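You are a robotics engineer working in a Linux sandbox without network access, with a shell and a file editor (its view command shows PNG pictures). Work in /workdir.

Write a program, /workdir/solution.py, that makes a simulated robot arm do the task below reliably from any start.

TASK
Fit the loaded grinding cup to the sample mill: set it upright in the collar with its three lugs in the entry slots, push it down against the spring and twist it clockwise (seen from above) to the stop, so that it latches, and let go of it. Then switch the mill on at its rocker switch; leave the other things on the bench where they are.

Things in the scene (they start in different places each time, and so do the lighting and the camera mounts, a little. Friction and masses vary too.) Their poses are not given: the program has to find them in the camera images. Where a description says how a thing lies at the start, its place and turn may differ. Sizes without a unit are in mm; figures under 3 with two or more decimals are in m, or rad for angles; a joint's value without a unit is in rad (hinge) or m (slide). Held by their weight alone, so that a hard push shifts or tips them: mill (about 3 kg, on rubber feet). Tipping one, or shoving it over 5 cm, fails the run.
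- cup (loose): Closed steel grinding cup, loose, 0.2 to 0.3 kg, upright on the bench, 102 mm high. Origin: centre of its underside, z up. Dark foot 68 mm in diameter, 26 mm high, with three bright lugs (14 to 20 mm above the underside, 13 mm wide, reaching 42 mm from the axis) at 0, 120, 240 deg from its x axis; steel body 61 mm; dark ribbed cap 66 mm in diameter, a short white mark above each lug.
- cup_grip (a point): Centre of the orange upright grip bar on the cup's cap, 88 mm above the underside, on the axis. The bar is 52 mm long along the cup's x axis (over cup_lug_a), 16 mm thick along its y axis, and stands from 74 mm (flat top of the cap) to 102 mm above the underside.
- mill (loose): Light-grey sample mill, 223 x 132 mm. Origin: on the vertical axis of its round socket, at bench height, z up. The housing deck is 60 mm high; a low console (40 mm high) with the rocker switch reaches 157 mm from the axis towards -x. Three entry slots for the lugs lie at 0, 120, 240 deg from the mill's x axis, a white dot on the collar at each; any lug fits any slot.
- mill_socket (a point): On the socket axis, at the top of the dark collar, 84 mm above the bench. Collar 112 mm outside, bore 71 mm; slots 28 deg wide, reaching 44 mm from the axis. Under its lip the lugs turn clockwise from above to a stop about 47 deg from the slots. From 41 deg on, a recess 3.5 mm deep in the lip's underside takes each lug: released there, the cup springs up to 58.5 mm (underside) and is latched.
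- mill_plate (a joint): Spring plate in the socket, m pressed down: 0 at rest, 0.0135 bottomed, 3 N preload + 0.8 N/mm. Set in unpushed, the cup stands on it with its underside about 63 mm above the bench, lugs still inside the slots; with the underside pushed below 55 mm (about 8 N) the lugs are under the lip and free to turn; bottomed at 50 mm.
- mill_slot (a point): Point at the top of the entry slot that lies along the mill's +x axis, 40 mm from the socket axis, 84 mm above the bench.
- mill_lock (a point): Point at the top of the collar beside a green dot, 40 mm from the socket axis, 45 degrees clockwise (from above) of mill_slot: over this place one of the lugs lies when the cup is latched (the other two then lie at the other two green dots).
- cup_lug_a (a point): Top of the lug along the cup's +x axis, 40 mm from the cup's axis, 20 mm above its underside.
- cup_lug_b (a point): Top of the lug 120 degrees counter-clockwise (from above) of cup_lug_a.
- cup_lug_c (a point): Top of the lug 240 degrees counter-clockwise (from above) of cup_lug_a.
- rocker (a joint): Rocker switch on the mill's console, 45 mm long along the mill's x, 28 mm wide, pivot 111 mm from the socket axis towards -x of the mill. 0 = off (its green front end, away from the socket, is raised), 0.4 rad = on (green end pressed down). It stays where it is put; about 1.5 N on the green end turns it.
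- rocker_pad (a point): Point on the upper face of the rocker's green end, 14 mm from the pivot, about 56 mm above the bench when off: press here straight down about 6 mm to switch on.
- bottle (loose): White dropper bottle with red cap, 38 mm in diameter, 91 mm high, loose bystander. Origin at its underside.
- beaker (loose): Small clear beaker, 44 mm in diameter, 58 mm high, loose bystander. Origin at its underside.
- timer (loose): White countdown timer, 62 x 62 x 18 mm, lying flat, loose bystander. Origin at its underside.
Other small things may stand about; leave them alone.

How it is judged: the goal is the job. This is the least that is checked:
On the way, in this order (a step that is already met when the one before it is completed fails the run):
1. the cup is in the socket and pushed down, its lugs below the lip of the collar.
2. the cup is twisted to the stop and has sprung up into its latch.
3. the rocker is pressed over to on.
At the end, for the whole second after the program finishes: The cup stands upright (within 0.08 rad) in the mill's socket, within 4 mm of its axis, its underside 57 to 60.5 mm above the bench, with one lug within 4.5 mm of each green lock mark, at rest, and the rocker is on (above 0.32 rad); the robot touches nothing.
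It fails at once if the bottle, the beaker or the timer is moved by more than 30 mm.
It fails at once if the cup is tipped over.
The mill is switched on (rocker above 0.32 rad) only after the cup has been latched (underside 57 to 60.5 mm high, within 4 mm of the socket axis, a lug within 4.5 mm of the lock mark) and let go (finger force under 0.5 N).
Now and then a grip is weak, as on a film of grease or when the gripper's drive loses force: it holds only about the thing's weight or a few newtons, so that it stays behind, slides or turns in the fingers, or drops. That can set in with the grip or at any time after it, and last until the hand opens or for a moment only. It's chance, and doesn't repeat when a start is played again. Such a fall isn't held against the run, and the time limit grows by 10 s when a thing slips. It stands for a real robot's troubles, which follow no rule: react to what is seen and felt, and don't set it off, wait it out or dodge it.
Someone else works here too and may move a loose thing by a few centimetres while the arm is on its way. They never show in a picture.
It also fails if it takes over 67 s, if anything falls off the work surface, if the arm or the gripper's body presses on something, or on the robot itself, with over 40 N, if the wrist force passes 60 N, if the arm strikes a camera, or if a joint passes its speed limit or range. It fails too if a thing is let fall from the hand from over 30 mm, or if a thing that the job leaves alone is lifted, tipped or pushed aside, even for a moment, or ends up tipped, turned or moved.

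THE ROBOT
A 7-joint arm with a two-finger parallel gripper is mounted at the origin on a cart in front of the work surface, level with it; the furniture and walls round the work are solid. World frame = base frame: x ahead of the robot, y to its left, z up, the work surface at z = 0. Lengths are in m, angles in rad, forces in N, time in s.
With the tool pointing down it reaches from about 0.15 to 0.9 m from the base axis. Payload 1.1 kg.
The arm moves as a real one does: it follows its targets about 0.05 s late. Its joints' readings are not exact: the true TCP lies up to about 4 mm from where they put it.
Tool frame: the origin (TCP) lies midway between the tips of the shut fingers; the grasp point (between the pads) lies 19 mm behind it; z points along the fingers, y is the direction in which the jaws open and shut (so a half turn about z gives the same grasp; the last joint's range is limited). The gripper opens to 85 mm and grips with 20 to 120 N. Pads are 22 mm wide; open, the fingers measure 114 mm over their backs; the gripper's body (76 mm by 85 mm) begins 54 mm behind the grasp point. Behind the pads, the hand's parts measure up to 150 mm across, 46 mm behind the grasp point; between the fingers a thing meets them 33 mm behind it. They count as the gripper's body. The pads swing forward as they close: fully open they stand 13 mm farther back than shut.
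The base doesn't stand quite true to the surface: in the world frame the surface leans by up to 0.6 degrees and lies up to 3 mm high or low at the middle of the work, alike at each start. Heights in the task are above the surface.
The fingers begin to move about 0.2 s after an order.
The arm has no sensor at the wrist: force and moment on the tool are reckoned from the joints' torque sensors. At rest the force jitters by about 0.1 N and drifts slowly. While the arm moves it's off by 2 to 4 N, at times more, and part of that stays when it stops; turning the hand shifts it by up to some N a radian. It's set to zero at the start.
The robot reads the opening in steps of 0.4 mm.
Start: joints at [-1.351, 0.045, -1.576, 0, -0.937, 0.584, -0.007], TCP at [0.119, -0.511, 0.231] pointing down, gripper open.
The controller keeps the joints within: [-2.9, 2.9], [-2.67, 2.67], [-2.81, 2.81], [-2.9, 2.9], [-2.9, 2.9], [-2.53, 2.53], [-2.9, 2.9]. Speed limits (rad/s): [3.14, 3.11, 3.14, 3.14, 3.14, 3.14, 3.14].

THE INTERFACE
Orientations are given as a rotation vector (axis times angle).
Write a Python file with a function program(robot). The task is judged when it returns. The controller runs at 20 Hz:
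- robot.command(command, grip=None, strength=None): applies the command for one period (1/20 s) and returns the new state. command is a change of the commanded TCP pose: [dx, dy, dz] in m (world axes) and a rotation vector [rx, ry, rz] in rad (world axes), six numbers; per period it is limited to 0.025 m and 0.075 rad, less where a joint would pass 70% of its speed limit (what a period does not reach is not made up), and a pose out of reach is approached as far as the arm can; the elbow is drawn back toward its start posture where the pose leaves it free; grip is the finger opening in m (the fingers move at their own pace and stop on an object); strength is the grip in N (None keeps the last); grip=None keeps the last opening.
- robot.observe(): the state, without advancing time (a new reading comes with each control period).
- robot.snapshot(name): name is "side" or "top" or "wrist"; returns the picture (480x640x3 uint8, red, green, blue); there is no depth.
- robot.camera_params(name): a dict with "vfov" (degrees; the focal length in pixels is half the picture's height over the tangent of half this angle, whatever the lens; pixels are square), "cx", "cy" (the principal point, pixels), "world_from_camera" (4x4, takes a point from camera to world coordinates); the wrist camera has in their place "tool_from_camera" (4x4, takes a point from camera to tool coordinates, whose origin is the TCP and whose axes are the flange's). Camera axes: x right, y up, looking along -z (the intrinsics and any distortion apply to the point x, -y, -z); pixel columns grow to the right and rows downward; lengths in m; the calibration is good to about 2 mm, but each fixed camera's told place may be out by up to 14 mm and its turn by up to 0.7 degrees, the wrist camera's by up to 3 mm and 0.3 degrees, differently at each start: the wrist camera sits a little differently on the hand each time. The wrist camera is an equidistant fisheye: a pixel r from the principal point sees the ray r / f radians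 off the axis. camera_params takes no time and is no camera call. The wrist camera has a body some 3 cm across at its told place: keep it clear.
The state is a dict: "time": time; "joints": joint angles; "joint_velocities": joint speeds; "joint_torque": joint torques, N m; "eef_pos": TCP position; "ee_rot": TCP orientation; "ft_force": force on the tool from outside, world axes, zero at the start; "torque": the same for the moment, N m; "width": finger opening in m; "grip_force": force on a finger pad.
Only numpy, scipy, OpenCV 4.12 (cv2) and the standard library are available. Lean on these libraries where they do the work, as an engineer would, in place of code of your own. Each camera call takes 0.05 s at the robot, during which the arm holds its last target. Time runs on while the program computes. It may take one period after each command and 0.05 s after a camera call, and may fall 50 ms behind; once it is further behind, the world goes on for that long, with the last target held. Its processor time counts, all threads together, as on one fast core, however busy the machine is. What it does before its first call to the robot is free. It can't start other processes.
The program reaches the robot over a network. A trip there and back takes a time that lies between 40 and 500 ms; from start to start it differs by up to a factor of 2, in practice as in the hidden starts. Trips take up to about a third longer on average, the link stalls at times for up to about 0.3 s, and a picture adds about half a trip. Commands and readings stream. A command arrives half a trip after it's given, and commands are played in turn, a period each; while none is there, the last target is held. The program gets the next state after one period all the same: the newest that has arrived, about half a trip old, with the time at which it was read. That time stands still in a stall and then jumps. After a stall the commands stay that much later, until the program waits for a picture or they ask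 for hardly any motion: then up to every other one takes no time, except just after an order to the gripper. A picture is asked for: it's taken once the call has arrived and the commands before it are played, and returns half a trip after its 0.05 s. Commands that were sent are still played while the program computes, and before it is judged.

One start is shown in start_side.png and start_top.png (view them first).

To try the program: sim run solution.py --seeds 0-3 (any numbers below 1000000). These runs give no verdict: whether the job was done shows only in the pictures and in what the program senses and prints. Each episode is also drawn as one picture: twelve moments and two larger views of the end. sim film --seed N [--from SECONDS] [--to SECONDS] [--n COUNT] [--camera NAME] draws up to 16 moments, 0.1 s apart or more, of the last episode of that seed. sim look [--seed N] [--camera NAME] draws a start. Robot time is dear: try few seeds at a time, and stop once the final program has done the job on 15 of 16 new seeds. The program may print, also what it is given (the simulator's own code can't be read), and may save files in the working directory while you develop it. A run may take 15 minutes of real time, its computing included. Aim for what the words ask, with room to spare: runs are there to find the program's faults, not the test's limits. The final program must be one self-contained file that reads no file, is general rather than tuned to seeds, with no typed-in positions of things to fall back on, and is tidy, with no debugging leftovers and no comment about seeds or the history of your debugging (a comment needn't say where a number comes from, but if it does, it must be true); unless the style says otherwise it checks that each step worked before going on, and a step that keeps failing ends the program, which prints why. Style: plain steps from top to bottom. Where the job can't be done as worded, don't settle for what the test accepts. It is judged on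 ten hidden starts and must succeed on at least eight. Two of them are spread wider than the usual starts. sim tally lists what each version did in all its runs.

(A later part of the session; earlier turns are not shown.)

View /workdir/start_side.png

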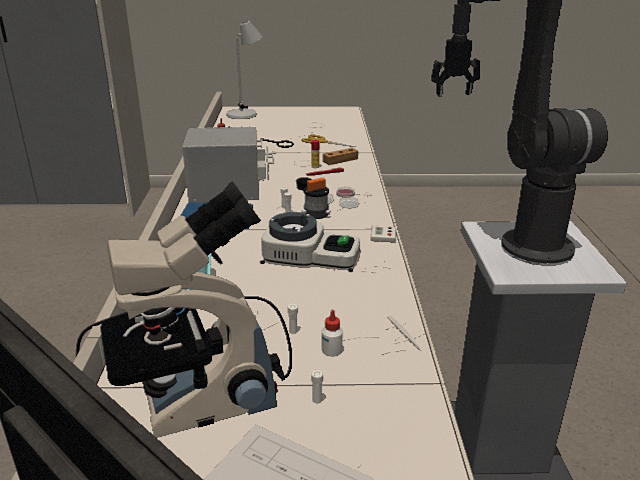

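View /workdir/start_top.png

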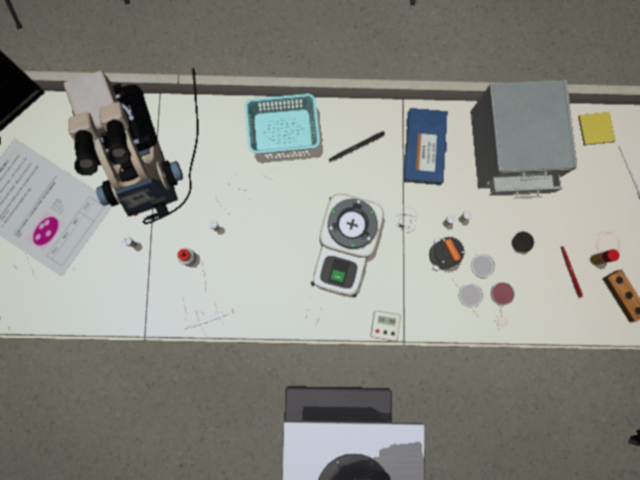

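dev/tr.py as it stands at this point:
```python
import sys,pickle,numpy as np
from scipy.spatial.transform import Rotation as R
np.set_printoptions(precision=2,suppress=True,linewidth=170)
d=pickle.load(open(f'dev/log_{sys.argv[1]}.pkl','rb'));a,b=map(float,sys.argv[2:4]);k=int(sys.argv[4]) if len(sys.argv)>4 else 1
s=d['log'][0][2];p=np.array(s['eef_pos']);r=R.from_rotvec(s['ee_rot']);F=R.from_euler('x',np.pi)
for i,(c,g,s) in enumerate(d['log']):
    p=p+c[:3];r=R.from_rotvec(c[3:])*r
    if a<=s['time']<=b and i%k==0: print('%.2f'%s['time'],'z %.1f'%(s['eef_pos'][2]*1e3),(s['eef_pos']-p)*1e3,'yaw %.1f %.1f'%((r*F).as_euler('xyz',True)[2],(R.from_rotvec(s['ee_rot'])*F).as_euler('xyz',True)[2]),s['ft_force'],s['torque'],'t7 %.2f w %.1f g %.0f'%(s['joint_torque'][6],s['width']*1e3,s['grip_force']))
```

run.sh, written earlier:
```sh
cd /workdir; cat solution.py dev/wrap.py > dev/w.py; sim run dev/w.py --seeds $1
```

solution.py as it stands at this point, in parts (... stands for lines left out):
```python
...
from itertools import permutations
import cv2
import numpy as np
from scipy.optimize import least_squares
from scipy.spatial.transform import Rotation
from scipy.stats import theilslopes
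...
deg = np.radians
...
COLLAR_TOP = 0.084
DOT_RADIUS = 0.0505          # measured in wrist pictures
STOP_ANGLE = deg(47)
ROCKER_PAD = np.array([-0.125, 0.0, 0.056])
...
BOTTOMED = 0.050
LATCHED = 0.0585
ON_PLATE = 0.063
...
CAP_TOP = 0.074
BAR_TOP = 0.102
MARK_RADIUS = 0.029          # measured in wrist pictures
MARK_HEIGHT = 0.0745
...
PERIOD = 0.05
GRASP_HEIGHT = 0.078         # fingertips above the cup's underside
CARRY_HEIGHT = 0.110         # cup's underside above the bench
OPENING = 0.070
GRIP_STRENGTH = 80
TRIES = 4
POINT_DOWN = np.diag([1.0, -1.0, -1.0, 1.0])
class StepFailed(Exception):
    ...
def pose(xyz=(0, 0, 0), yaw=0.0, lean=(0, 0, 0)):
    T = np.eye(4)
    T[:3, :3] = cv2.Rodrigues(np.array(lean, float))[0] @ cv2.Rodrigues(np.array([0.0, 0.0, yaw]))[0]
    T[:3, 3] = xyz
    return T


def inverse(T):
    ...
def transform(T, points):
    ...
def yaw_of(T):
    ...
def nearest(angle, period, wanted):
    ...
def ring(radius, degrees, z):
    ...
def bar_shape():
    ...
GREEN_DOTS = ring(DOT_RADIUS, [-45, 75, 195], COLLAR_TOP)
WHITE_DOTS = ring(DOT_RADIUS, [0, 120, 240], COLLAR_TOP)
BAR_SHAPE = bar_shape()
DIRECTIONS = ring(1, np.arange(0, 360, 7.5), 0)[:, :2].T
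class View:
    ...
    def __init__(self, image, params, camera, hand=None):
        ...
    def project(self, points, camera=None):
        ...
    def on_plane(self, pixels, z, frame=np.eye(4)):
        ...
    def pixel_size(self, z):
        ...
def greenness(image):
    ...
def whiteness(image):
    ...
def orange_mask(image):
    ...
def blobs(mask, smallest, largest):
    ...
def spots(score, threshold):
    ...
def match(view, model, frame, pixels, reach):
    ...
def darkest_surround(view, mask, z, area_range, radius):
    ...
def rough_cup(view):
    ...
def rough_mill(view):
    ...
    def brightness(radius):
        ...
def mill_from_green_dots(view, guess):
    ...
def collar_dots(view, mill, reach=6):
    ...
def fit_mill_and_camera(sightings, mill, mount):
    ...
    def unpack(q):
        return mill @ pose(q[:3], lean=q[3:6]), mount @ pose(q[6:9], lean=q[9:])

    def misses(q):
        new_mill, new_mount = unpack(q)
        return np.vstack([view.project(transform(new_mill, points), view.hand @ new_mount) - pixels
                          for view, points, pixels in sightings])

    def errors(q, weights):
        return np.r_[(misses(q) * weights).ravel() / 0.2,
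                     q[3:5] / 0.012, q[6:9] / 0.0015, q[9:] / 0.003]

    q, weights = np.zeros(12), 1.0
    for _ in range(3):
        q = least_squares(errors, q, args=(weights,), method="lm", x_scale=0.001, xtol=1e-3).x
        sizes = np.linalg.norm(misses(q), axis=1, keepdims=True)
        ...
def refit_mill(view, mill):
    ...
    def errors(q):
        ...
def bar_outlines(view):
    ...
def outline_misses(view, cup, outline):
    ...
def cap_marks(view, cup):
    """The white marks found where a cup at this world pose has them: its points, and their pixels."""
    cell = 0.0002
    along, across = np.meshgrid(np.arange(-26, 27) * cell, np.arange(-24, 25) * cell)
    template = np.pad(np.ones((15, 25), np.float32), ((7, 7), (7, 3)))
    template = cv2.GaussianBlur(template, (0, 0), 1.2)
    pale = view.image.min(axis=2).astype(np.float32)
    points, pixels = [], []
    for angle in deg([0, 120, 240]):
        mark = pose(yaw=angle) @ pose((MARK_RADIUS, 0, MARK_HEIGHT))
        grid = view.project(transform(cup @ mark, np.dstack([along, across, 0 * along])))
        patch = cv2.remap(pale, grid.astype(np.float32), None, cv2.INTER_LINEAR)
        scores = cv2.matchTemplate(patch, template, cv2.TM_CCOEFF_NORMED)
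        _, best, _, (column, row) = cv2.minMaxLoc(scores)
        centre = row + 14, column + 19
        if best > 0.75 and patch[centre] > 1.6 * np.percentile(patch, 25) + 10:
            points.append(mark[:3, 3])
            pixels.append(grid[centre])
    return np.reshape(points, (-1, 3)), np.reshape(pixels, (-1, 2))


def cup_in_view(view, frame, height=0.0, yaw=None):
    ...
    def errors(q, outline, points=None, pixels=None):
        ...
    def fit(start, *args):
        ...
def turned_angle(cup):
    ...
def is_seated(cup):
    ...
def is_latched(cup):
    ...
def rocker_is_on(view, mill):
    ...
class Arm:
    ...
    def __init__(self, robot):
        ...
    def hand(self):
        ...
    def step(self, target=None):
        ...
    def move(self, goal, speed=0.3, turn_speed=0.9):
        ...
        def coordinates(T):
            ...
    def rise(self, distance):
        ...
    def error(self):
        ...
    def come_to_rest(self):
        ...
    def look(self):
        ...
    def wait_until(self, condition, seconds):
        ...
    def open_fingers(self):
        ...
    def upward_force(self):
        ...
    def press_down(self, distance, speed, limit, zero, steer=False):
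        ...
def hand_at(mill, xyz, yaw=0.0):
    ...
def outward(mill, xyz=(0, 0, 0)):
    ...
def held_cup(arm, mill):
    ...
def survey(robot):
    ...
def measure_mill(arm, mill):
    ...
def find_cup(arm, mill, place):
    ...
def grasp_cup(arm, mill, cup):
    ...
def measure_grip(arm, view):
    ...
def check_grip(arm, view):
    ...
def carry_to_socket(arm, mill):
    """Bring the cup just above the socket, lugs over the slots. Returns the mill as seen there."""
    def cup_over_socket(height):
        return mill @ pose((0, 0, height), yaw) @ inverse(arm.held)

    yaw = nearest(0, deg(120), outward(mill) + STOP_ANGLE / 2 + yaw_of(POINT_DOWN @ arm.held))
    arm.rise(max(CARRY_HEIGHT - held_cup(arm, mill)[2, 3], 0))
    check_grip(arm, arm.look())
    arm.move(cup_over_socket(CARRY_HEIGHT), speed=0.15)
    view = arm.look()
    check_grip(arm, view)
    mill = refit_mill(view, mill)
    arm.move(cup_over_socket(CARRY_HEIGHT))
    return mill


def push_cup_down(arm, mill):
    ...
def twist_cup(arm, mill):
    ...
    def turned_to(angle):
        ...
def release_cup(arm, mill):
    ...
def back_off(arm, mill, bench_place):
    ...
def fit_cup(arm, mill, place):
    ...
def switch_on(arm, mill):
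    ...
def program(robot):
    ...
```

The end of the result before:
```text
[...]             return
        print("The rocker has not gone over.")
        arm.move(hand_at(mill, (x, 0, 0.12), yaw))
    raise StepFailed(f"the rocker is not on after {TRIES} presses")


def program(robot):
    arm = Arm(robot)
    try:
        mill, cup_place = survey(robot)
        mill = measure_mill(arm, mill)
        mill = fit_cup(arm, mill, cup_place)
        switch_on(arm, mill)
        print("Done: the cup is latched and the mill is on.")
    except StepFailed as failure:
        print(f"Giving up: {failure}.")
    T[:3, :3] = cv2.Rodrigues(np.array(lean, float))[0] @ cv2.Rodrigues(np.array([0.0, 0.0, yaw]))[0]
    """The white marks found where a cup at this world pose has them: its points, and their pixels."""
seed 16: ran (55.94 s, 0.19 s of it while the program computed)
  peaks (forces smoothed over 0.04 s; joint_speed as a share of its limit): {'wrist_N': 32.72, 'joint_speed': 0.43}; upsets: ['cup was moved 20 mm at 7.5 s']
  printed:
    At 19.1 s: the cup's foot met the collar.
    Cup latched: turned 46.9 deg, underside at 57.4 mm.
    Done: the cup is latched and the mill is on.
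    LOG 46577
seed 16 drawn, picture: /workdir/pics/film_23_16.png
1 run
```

```bash
cd /workdir; python3 - <<'E'
s=open('solution.py').read()
def rep(a,b):
    global s
    assert a in s,a
    s=s.replace(a,b)
rep('''    T = np.eye(4)
    T[:3, :3] = cv2.Rodrigues(np.array(lean, float))[0] @ cv2.Rodrigues(np.array([0.0, 0.0, yaw]))[0]
''','''    """A pose from a place, a turn about z and, on top of that, a rotation vector."""
    c, s = np.cos(yaw), np.sin(yaw)
    T = np.eye(4)
    T[:3, :3] = cv2.Rodrigues(np.array(lean, float))[0] @ [[c, -s, 0], [s, c, 0], [0, 0, 1]]
''')
rep('"""The white marks found where a cup at this world pose has them: its points, and their pixels."""','"""The white marks seen where a cup at this world pose has them: its points, their pixels."""')
rep('''    template = np.pad(''','''    # A 5 x 3 mm mark with a dark border, narrow on the side where the cap ends.
    template = np.pad(''')
rep('''    def errors(q, weights):
''','''    def errors(q, weights):
        # Each term is divided by its expected size: pixel misses, bench lean, mount shift and turn.
''')
rep("def cup_over_socket(height):","def cup_over_socket():")
rep("pose((0, 0, height), yaw) @ inverse(arm.held)","pose((0, 0, CARRY_HEIGHT), yaw) @ inverse(arm.held)")
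rep("cup_over_socket(CARRY_HEIGHT)","cup_over_socket()")
open('solution.py','w').write(s)
E
awk 'length>100' solution.py; sim run solution.py --seeds 1000-1003; sim run solution.py --seeds 1004-1007
```

```text
seed 1000: ran (35.67 s, 0.34 s of it while the program computed)
  peaks (forces smoothed over 0.04 s; joint_speed as a share of its limit): {'wrist_N': 26.13, 'joint_speed': 0.42}; upsets: ['cup was moved 30 mm at 7.4 s']
  printed:
    Cup latched: turned 47.4 deg, underside at 58.9 mm.
    Done: the cup is latched and the mill is on.
seed 1001: ran (35.9 s, 0.35 s of it while the program computed)
  peaks (forces smoothed over 0.04 s; joint_speed as a share of its limit): {'wrist_N': 22.3, 'joint_speed': 0.42}; upsets: ['cup was moved 31 mm at 7.9 s']
  printed:
    Cup latched: turned 47.6 deg, underside at 58.7 mm.
    Done: the cup is latched and the mill is on.
seed 1002: ran (35.24 s, 0.36 s of it while the program computed)
  peaks (forces smoothed over 0.04 s; joint_speed as a share of its limit): {'wrist_N': 22.05, 'joint_speed': 0.42}
  printed:
    Cup latched: turned 46.2 deg, underside at 58.2 mm.
    Done: the cup is latched and the mill is on.
seed 1003: ran (36.2 s, 0.48 s of it while the program computed)
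  peaks (forces smoothed over 0.04 s; joint_speed as a share of its limit): {'wrist_N': 30.32, 'joint_speed': 0.44}; upsets: ['cup was moved 34 mm at 7.4 s']
  printed:
    Cup latched: turned 47.6 deg, underside at 59.0 mm.
    Done: the cup is latched and the mill is on.
seed 1000 drawn, picture: /workdir/pics/film_27_1000.png
seed 1001 drawn, picture: /workdir/pics/film_27_1001.png
seed 1002 drawn, picture: /workdir/pics/film_27_1002.png
seed 1003 drawn, picture: /workdir/pics/film_27_1003.png
4 run
seed 1004: ran (34.61 s, 0.46 s of it while the program computed)
  peaks (forces smoothed over 0.04 s; joint_speed as a share of its limit): {'wrist_N': 24.83, 'joint_speed': 0.42}; upsets: ['cup was moved 32 mm at 1.6 s']
  printed:
    Cup latched: turned 47.4 deg, underside at 58.6 mm.
    Done: the cup is latched and the mill is on.
seed 1005: ran (35.69 s, 0.77 s of it while the program computed)
  peaks (forces smoothed over 0.04 s; joint_speed as a share of its limit): {'wrist_N': 27.73, 'joint_speed': 0.42}
  printed:
    Cup latched: turned 47.7 deg, underside at 59.2 mm.
    Done: the cup is latched and the mill is on.
seed 1006: ran (33.81 s, 0.73 s of it while the program computed)
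  peaks (forces smoothed over 0.04 s; joint_speed as a share of its limit): {'wrist_N': 23.46, 'joint_speed': 0.43}; upsets: ['cup was moved 27 mm at 7.2 s']
  printed:
    Cup latched: turned 47.4 deg, underside at 59.0 mm.
    Done: the cup is latched and the mill is on.
seed 1007: ran (36.14 s, 0.73 s of it while the program computed)
  peaks (forces smoothed over 0.04 s; joint_speed as a share of its limit): {'wrist_N': 24.78, 'joint_speed': 0.43}; upsets: ['cup was moved 19 mm at 2.2 s']
  printed:
    Cup latched: turned 47.6 deg, underside at 59.2 mm.
    Done: the cup is latched and the mill is on.
seed 1004 drawn, picture: /workdir/pics/film_31_1004.png
seed 1005 drawn, picture: /workdir/pics/film_31_1005.png
seed 1006 drawn, picture: /workdir/pics/film_31_1006.png
seed 1007 drawn, picture: /workdir/pics/film_31_1007.png
4 run
```

```bash
cd /workdir; sim run solution.py --seeds 1008-1011; sim run solution.py --seeds 1012-1015; sim tally
```

```text
seed 1008: ran (37.28 s, 0.07 s of it while the program computed)
  peaks (forces smoothed over 0.04 s; joint_speed as a share of its limit): {'wrist_N': 28.86, 'joint_speed': 0.42}; upsets: ['cup was moved 19 mm at 1.5 s']
  printed:
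    Cup latched: turned 47.5 deg, underside at 59.2 mm.
    Done: the cup is latched and the mill is on.
seed 1009: ran (33.98 s, 0.36 s of it while the program computed)
  peaks (forces smoothed over 0.04 s; joint_speed as a share of its limit): {'wrist_N': 20.35, 'joint_speed': 0.42}; upsets: ['cup was moved 32 mm at 7.2 s']
  printed:
    Cup latched: turned 47.3 deg, underside at 58.7 mm.
    Done: the cup is latched and the mill is on.
seed 1010: ran (35.51 s, 0.34 s of it while the program computed)
  peaks (forces smoothed over 0.04 s; joint_speed as a share of its limit): {'wrist_N': 20.97, 'joint_speed': 0.42}
  printed:
    Cup latched: turned 46.0 deg, underside at 59.0 mm.
    Done: the cup is latched and the mill is on.
seed 1011: ran (34.15 s, 0.32 s of it while the program computed)
  peaks (forces smoothed over 0.04 s; joint_speed as a share of its limit): {'wrist_N': 31.93, 'joint_speed': 0.42}; upsets: ['cup was moved 32 mm at 2.1 s']
  printed:
    Cup latched: turned 44.6 deg, underside at 59.0 mm.
    Done: the cup is latched and the mill is on.
seed 1008 drawn, picture: /workdir/pics/film_35_1008.png
seed 1009 drawn, picture: /workdir/pics/film_35_1009.png
seed 1010 drawn, picture: /workdir/pics/film_35_1010.png
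seed 1011 drawn, picture: /workdir/pics/film_35_1011.png
4 run
seed 1012: ran (44.82 s, 0.95 s of it while the program computed)
  peaks (forces smoothed over 0.04 s; joint_speed as a share of its limit): {'wrist_N': 33.54, 'joint_speed': 0.42}
  printed:
    At 14.0 s: the cup slipped out of the fingers.
    At 33.8 s: the cup has not latched.
    Done: the cup is latched and the mill is on.
seed 1013: ran (36.04 s, 1.18 s of it while the program computed)
  peaks (forces smoothed over 0.04 s; joint_speed as a share of its limit): {'wrist_N': 22.37, 'joint_speed': 0.42}; upsets: ['cup was moved 30 mm at 8.3 s']
  printed:
    Cup latched: turned 45.4 deg, underside at 58.8 mm.
    Done: the cup is latched and the mill is on.
seed 1014: ran (36.41 s, 0.97 s of it while the program computed)
  peaks (forces smoothed over 0.04 s; joint_speed as a share of its limit): {'wrist_N': 22.14, 'joint_speed': 0.44}
  printed:
    Cup latched: turned 47.2 deg, underside at 59.1 mm.
    Done: the cup is latched and the mill is on.
seed 1015: ran (36.83 s, 1.13 s of it while the program computed)
  peaks (forces smoothed over 0.04 s; joint_speed as a share of its limit): {'wrist_N': 27.64, 'joint_speed': 0.44}; upsets: ['cup was moved 29 mm at 8.8 s']
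  printed:
    Cup latched: turned 47.2 deg, underside at 58.7 mm.
    Done: the cup is latched and the mill is on.
seed 1012 drawn, picture: /workdir/pics/film_39_1012.png
seed 1013 drawn, picture: /workdir/pics/film_39_1013.png
seed 1014 drawn, picture: /workdir/pics/film_39_1014.png
seed 1015 drawn, picture: /workdir/pics/film_39_1015.png
4 run
versions 1-2: 3 runs
version 3, dev/w.py: 2 runs, on seeds 0-1; peak wrist force 33 N, highest fall 0 mm, largest shift of a thing to be left alone 0 mm
version 4, dev/w.py: 4 runs, on seeds 1-4; peak wrist force 31 N, highest fall 0 mm, largest shift of a thing to be left alone 0 mm
version 5, dev/w.py: 6 runs, on seeds 5-10; peak wrist force 26 N, highest fall 0 mm, largest shift of a thing to be left alone 0 mm
version 6, dev/f_behind.py: 1 runs, on seeds 11; peak wrist force 25 N, highest fall 3 mm, largest shift of a thing to be left alone 0 mm
version 7, dev/f_carry.py: 1 runs, on seeds 12; peak wrist force 7 N, highest fall 90 mm, largest shift of a thing to be left alone 0 mm
version 8, dev/f_descent.py: 1 runs, on seeds 13; peak wrist force 27 N, highest fall 11 mm, largest shift of a thing to be left alone 0 mm
version 9, dev/f_twist.py: 1 runs, on seeds 14; peak wrist force 20 N, highest fall 0 mm, largest shift of a thing to be left alone 0 mm
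version 10, dev/f_miss.py: 1 runs, on seeds 15; peak wrist force 25 N, highest fall 0 mm, largest shift of a thing to be left alone 0 mm
version 11, dev/f_twist.py: 1 runs, on seeds 14; peak wrist force 31 N, highest fall 0 mm, largest shift of a thing to be left alone 0 mm
version 12, dev/f_miss.py: 1 runs, on seeds 16; peak wrist force 15 N, highest fall 0 mm, largest shift of a thing to be left alone 0 mm
version 13, dev/f_miss.py: 1 runs, on seeds 16; peak wrist force 33 N, highest fall 0 mm, largest shift of a thing to be left alone 0 mm
version 14, solution.py as it stands: 16 runs, on seeds 1000-1015; peak wrist force 34 N, highest fall 0 mm, largest shift of a thing to be left alone 0 mm
```

```bash
cd /workdir; sim film --seed 1012 --from 12.5 --to 16 --camera side; cp pics/film_39_1012.png dev/f1012.png; bash dev/run.sh 1011-1013 | tee dev/out.txt; for t in $(grep LOG dev/out.txt | awk '{print $2}'); do echo $t; python3 dev/tr.py $t 21.5 26 2 | awk '$0 ~ /w 1[0-9]\./' | tail -22; done
```

View /workdir/dev/f1012.png

```text
picture: /workdir/pics/part_1_1012.png
seed 1011: ran (34.66 s, 0.65 s of it while the program computed)
  peaks (forces smoothed over 0.04 s; joint_speed as a share of its limit): {'wrist_N': 32.56, 'joint_speed': 0.42}; upsets: ['cup was moved 32 mm at 2.0 s']
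  printed:
    Cup latched: turned 44.7 deg, underside at 58.6 mm.
    Done: the cup is latched and the mill is on.
    LOG 32924
seed 1012: ran (37.96 s, 0.45 s of it while the program computed)
  peaks (forces smoothed over 0.04 s; joint_speed as a share of its limit): {'wrist_N': 21.54, 'joint_speed': 0.42}
  printed:
    At 26.7 s: the cup has not latched.
    Done: the cup is latched and the mill is on.
    LOG 70041
seed 1013: ran (35.5 s, 0.51 s of it while the program computed)
  peaks (forces smoothed over 0.04 s; joint_speed as a share of its limit): {'wrist_N': 22.57, 'joint_speed': 0.42}; upsets: ['cup was moved 30 mm at 7.6 s']
  printed:
    Cup latched: turned 47.1 deg, underside at 59.0 mm.
    Done: the cup is latched and the mill is on.
    LOG 6376
seed 1011 drawn, picture: /workdir/pics/film_42_1011.png
seed 1012 drawn, picture: /workdir/pics/film_42_1012.png
seed 1013 drawn, picture: /workdir/pics/film_42_1013.png
3 run
32924
22.29 z 127.1 [ 1.75  0.14 -1.08] yaw -59.0 -54.8 [-0.34 -0.81 10.38] [-0.11  0.28  0.02] t7 0.31 w 14.7 g 83
22.39 z 127.1 [ 1.71  0.24 -1.09] yaw -59.0 -57.0 [-1.5  -0.78 10.38] [-0.17  0.33  0.17] t7 0.39 w 14.7 g 83
22.49 z 127.1 [ 1.7   0.3  -1.09] yaw -59.0 -58.4 [-0.9  -1.74 10.58] [-0.14  0.36  0.09] t7 0.29 w 14.7 g 83
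22.59 z 127.1 [ 1.69  0.31 -1.09] yaw -59.0 -58.9 [-0.88 -1.51 10.  ] [-0.26  0.33  0.08] t7 0.40 w 14.7 g 83
22.69 z 127.1 [ 1.7   0.32 -1.09] yaw -59.0 -59.0 [-0.85 -1.49 10.01] [-0.24  0.35  0.06] t7 0.33 w 14.7 g 83
22.79 z 127.1 [ 1.69  0.31 -1.1 ] yaw -59.5 -59.0 [-0.8  -1.52 10.15] [-0.23  0.34  0.08] t7 0.29 w 14.7 g 83
22.89 z 127.1 [ 1.68  0.32 -1.1 ] yaw -60.0 -59.2 [-0.68 -1.84  9.96] [-0.25  0.33  0.05] t7 0.32 w 14.7 g 83
22.99 z 127.1 [ 1.69  0.31 -1.1 ] yaw -60.5 -59.7 [-0.98 -1.74  9.71] [-0.27  0.34  0.1 ] t7 0.39 w 14.7 g 83
23.09 z 127.1 [ 1.69  0.3  -1.1 ] yaw -61.0 -60.2 [-1.03 -2.2   9.68] [-0.28  0.33  0.12] t7 0.40 w 14.7 g 83
23.19 z 127.1 [ 1.7   0.32 -1.09] yaw -61.5 -60.7 [-1.32 -1.37  9.37] [-0.32  0.3   0.12] t7 0.39 w 14.7 g 83
23.28 z 127.1 [ 1.71  0.3  -1.09] yaw -62.0 -61.2 [-1.36 -1.35  9.32] [-0.31  0.32  0.18] t7 0.48 w 14.7 g 83
23.39 z 127.1 [ 1.7   0.31 -1.09] yaw -62.5 -61.7 [-1.54 -1.67  9.29] [-0.32  0.3   0.18] t7 0.46 w 14.7 g 83
23.49 z 127.1 [ 1.71  0.31 -1.09] yaw -63.0 -62.2 [-1.58 -1.56  9.29] [-0.3   0.28  0.2 ] t7 0.47 w 14.7 g 83
23.59 z 127.1 [ 1.72  0.3  -1.09] yaw -63.5 -62.7 [-1.45 -1.69  9.68] [-0.25  0.28  0.18] t7 0.45 w 14.7 g 83
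23.69 z 127.1 [ 1.73  0.31 -1.09] yaw -64.0 -63.2 [-1.18 -1.4  10.51] [-0.12  0.28  0.19] t7 0.40 w 14.7 g 83
23.78 z 127.1 [ 1.72  0.3  -1.09] yaw -64.5 -63.6 [-1.09 -1.56  9.96] [-0.3   0.29  0.16] t7 0.39 w 14.7 g 83
23.89 z 127.1 [ 1.71  0.28 -1.09] yaw -65.0 -64.2 [-1.62 -1.96 10.05] [-0.43  0.37  0.3 ] t7 0.48 w 14.7 g 83
23.99 z 127.1 [ 1.63  0.25 -1.11] yaw -65.5 -64.6 [-1.47 -2.63 10.34] [-0.49  0.39  0.41] t7 0.71 w 14.7 g 83
24.09 z 127.1 [ 1.54  0.22 -1.12] yaw -64.8 -65.1 [-1.28 -2.73 11.01] [-0.48  0.41  0.51] t7 0.74 w 14.7 g 83
24.19 z 127.1 [ 1.49  0.14 -1.12] yaw -64.8 -65.4 [-0.93 -2.5   9.92] [-0.58  0.39  0.56] t7 0.25 w 14.7 g 83
24.29 z 127.0 [ 1.5   0.14 -1.12] yaw -64.8 -64.9 [-0.06 -2.29  9.59] [-0.59  0.34  0.15] t7 -0.03 w 14.7 g 83
24.39 z 127.0 [ 1.5   0.15 -1.12] yaw -64.8 -64.9 [-0.14 -2.23  9.76] [-0.56  0.35  0.17] t7 -0.07 w 14.7 g 83
70041
23.32 z 127.3 [ 1.   -0.29 -1.41] yaw -26.0 -23.4 [-0.61  2.35 10.79] [-0.01 -0.04  0.04] t7 0.31 w 14.7 g 81
23.43 z 127.3 [ 1.01 -0.29 -1.41] yaw -27.3 -25.6 [0.36 2.58 9.98] [-0.01 -0.07  0.02] t7 0.27 w 14.7 g 81
23.52 z 127.3 [ 1.   -0.29 -1.41] yaw -27.8 -27.1 [-0.37  1.94 10.1 ] [-0.06 -0.06  0.06] t7 0.25 w 14.7 g 81
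23.62 z 127.4 [ 1.01 -0.31 -1.41] yaw -27.8 -27.7 [-0.46  2.63 10.89] [-0.01 -0.05  0.05] t7 0.22 w 14.7 g 81
23.73 z 127.4 [ 1.01 -0.3  -1.41] yaw -27.8 -27.7 [-0.29  2.5  10.64] [ 0.   -0.05  0.06] t7 0.23 w 14.7 g 81
23.82 z 127.4 [ 1.   -0.31 -1.4 ] yaw -28.3 -27.8 [-0.35  2.48 10.86] [-0.01 -0.06  0.07] t7 0.30 w 14.7 g 81
23.92 z 127.3 [ 1.   -0.31 -1.41] yaw -28.8 -28.1 [ 0.08  1.95 10.85] [-0.01 -0.06  0.02] t7 0.30 w 14.7 g 81
24.02 z 127.4 [ 1.02 -0.31 -1.4 ] yaw -29.3 -28.7 [-0.23  1.65 11.4 ] [ 0.01 -0.06  0.05] t7 0.26 w 14.7 g 81
24.12 z 127.4 [ 1.01 -0.31 -1.41] yaw -29.8 -29.2 [ 0.37  2.01 11.72] [ 0.03 -0.06  0.03] t7 0.18 w 14.7 g 81
24.23 z 127.3 [ 1.01 -0.31 -1.41] yaw -30.3 -29.7 [ 0.52  1.91 11.42] [ 0.   -0.08  0.  ] t7 0.26 w 14.7 g 81
24.32 z 127.4 [ 1.01 -0.31 -1.4 ] yaw -30.8 -30.1 [-0.18  2.26 11.7 ] [ 0.03 -0.06  0.04] t7 0.33 w 14.7 g 81
24.43 z 127.4 [ 1.02 -0.31 -1.4 ] yaw -31.3 -30.7 [-0.56  2.06 11.45] [ 0.03 -0.03  0.06] t7 0.35 w 14.7 g 81
24.52 z 127.4 [ 1.02 -0.31 -1.4 ] yaw -31.8 -31.2 [ 0.11  2.05 12.01] [ 0.04 -0.04  0.04] t7 0.31 w 14.7 g 81
24.62 z 127.4 [ 1.01 -0.32 -1.41] yaw -32.3 -31.7 [ 0.27  2.5  12.14] [ 0.07 -0.07  0.04] t7 0.33 w 14.7 g 81
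24.72 z 127.3 [ 1.01 -0.34 -1.42] yaw -32.8 -32.1 [-0.01  2.4  12.01] [ 0.04 -0.05  0.04] t7 0.26 w 14.7 g 81
24.82 z 127.4 [ 1.01 -0.33 -1.4 ] yaw -33.3 -32.7 [-0.5   3.12 12.03] [ 0.07 -0.05  0.07] t7 0.31 w 14.7 g 81
24.93 z 127.3 [ 0.99 -0.33 -1.41] yaw -33.8 -33.2 [-0.7   3.76 12.3 ] [0.14 0.08 0.12] t7 0.36 w 14.7 g 81
25.02 z 127.3 [ 0.96 -0.32 -1.42] yaw -34.3 -33.6 [-1.23  4.12 12.97] [0.29 0.22 0.23] t7 0.54 w 14.7 g 81
25.12 z 127.3 [ 0.96 -0.3  -1.42] yaw -34.8 -34.1 [-1.25  4.51 13.06] [0.43 0.26 0.42] t7 0.65 w 14.7 g 81
25.22 z 127.3 [ 0.96 -0.3  -1.42] yaw -34.1 -34.4 [-1.72  4.49 13.1 ] [0.48 0.28 0.64] t7 0.79 w 14.7 g 81
25.32 z 127.3 [ 0.95 -0.3  -1.42] yaw -34.1 -34.1 [-1.57  4.6  12.55] [0.44 0.29 0.33] t7 0.14 w 14.7 g 81
25.43 z 127.3 [ 0.95 -0.29 -1.42] yaw -34.1 -34.0 [-1.45  4.81 12.72] [0.45 0.3  0.31] t7 0.13 w 14.7 g 81
6376
23.83 z 129.3 [ 1.12 -0.45 -1.35] yaw 15.3 16.0 [-0.15 -4.57  8.88] [ 0.16  0.41 -0.37] t7 -0.06 w 14.3 g 81
23.93 z 129.3 [ 1.12 -0.45 -1.36] yaw 14.8 15.5 [-0.32 -4.8   8.79] [ 0.15  0.41 -0.42] t7 -0.15 w 14.3 g 81
24.03 z 129.3 [ 1.13 -0.46 -1.35] yaw 14.3 15.0 [ 0.44 -5.05  9.07] [ 0.14  0.38 -0.38] t7 -0.13 w 14.3 g 81
24.12 z 129.3 [ 1.12 -0.45 -1.35] yaw 13.8 14.6 [ 0.69 -5.15  9.5 ] [ 0.1   0.33 -0.38] t7 -0.10 w 14.3 g 81
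24.23 z 129.3 [ 1.13 -0.44 -1.35] yaw 13.3 14.0 [ 0.46 -4.94  9.68] [ 0.11  0.32 -0.37] t7 -0.13 w 14.3 g 81
24.34 z 129.3 [ 1.14 -0.47 -1.35] yaw 12.8 13.5 [ 0.67 -5.08  9.43] [ 0.08  0.32 -0.36] t7 -0.14 w 14.3 g 81
24.43 z 129.3 [ 1.14 -0.45 -1.35] yaw 12.3 13.0 [ 0.85 -5.59  9.33] [ 0.04  0.32 -0.38] t7 -0.16 w 14.3 g 81
24.53 z 129.3 [ 1.14 -0.47 -1.35] yaw 11.8 12.5 [ 1.39 -5.06  9.72] [ 0.14  0.27 -0.33] t7 -0.06 w 14.3 g 81
24.64 z 129.3 [ 1.15 -0.49 -1.35] yaw 11.3 12.0 [ 1.17 -4.96  9.58] [ 0.1   0.3  -0.31] t7 -0.05 w 14.3 g 81
24.73 z 129.3 [ 1.14 -0.49 -1.35] yaw 10.8 11.5 [ 0.58 -4.78  9.38] [ 0.18  0.43 -0.25] t7 -0.01 w 14.3 g 81
24.84 z 129.2 [ 1.09 -0.46 -1.38] yaw 10.3 11.0 [-0.33 -3.29 10.06] [ 0.37  0.64 -0.12] t7 0.12 w 14.3 g 82
24.93 z 129.2 [ 1.05 -0.43 -1.38] yaw 9.8 10.6 [-1.61 -2.65 10.21] [ 0.55  0.91 -0.07] t7 0.19 w 14.3 g 82
25.04 z 129.2 [ 1.   -0.41 -1.4 ] yaw 10.3 10.0 [-3.72 -0.91 10.52] [0.81 1.2  0.07] t7 0.29 w 14.3 g 82
25.13 z 129.2 [ 0.96 -0.39 -1.38] yaw 10.3 9.9 [-3.64 -0.46 10.25] [0.92 1.19 0.06] t7 -0.21 w 14.3 g 82
25.24 z 129.2 [ 0.97 -0.41 -1.39] yaw 10.3 10.2 [-3.91 -0.24  9.72] [ 0.92  1.24 -0.12] t7 -0.34 w 14.3 g 82
25.33 z 129.2 [ 0.95 -0.41 -1.42] yaw 10.3 10.2 [-2.93  0.19  7.05] [ 0.98  1.12 -0.1 ] t7 -0.32 w 15.1 g 54
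25.44 z 129.3 [ 1.15 -1.02 -1.32] yaw 10.3 10.2 [ 1.07 -5.47  5.62] [-0.2   0.15 -0.31] t7 -0.37 w 30.1 g 3
25.54 z 129.2 [ 1.07 -1.1  -1.43] yaw 10.3 10.2 [ 0.78 -5.31  3.38] [-0.22  0.13 -0.3 ] t7 -0.32 w 45.2 g 3
25.64 z 129.1 [ 0.94 -1.07 -1.56] yaw 10.3 10.2 [ 0.74 -4.32 -2.46] [ 0.01  0.17 -0.31] t7 -0.38 w 59.8 g 0
25.73 z 129.1 [ 1.   -1.09 -2.36] yaw 10.3 10.2 [ 0.9  -4.26 -2.03] [ 0.01  0.16 -0.32] t7 -0.45 w 69.9 g 0
25.83 z 129.1 [ 0.84 -1.12 -8.74] yaw 10.3 10.3 [ 0.77 -3.74 -1.89] [-0.    0.12 -0.28] t7 -0.58 w 69.9 g 0
25.94 z 131.5 [ -1.85  -1.22 -16.66] yaw 10.3 10.3 [ 0.91 -4.72 -1.87] [-0.04  0.09 -0.33] t7 -0.57 w 69.9 g 0
```

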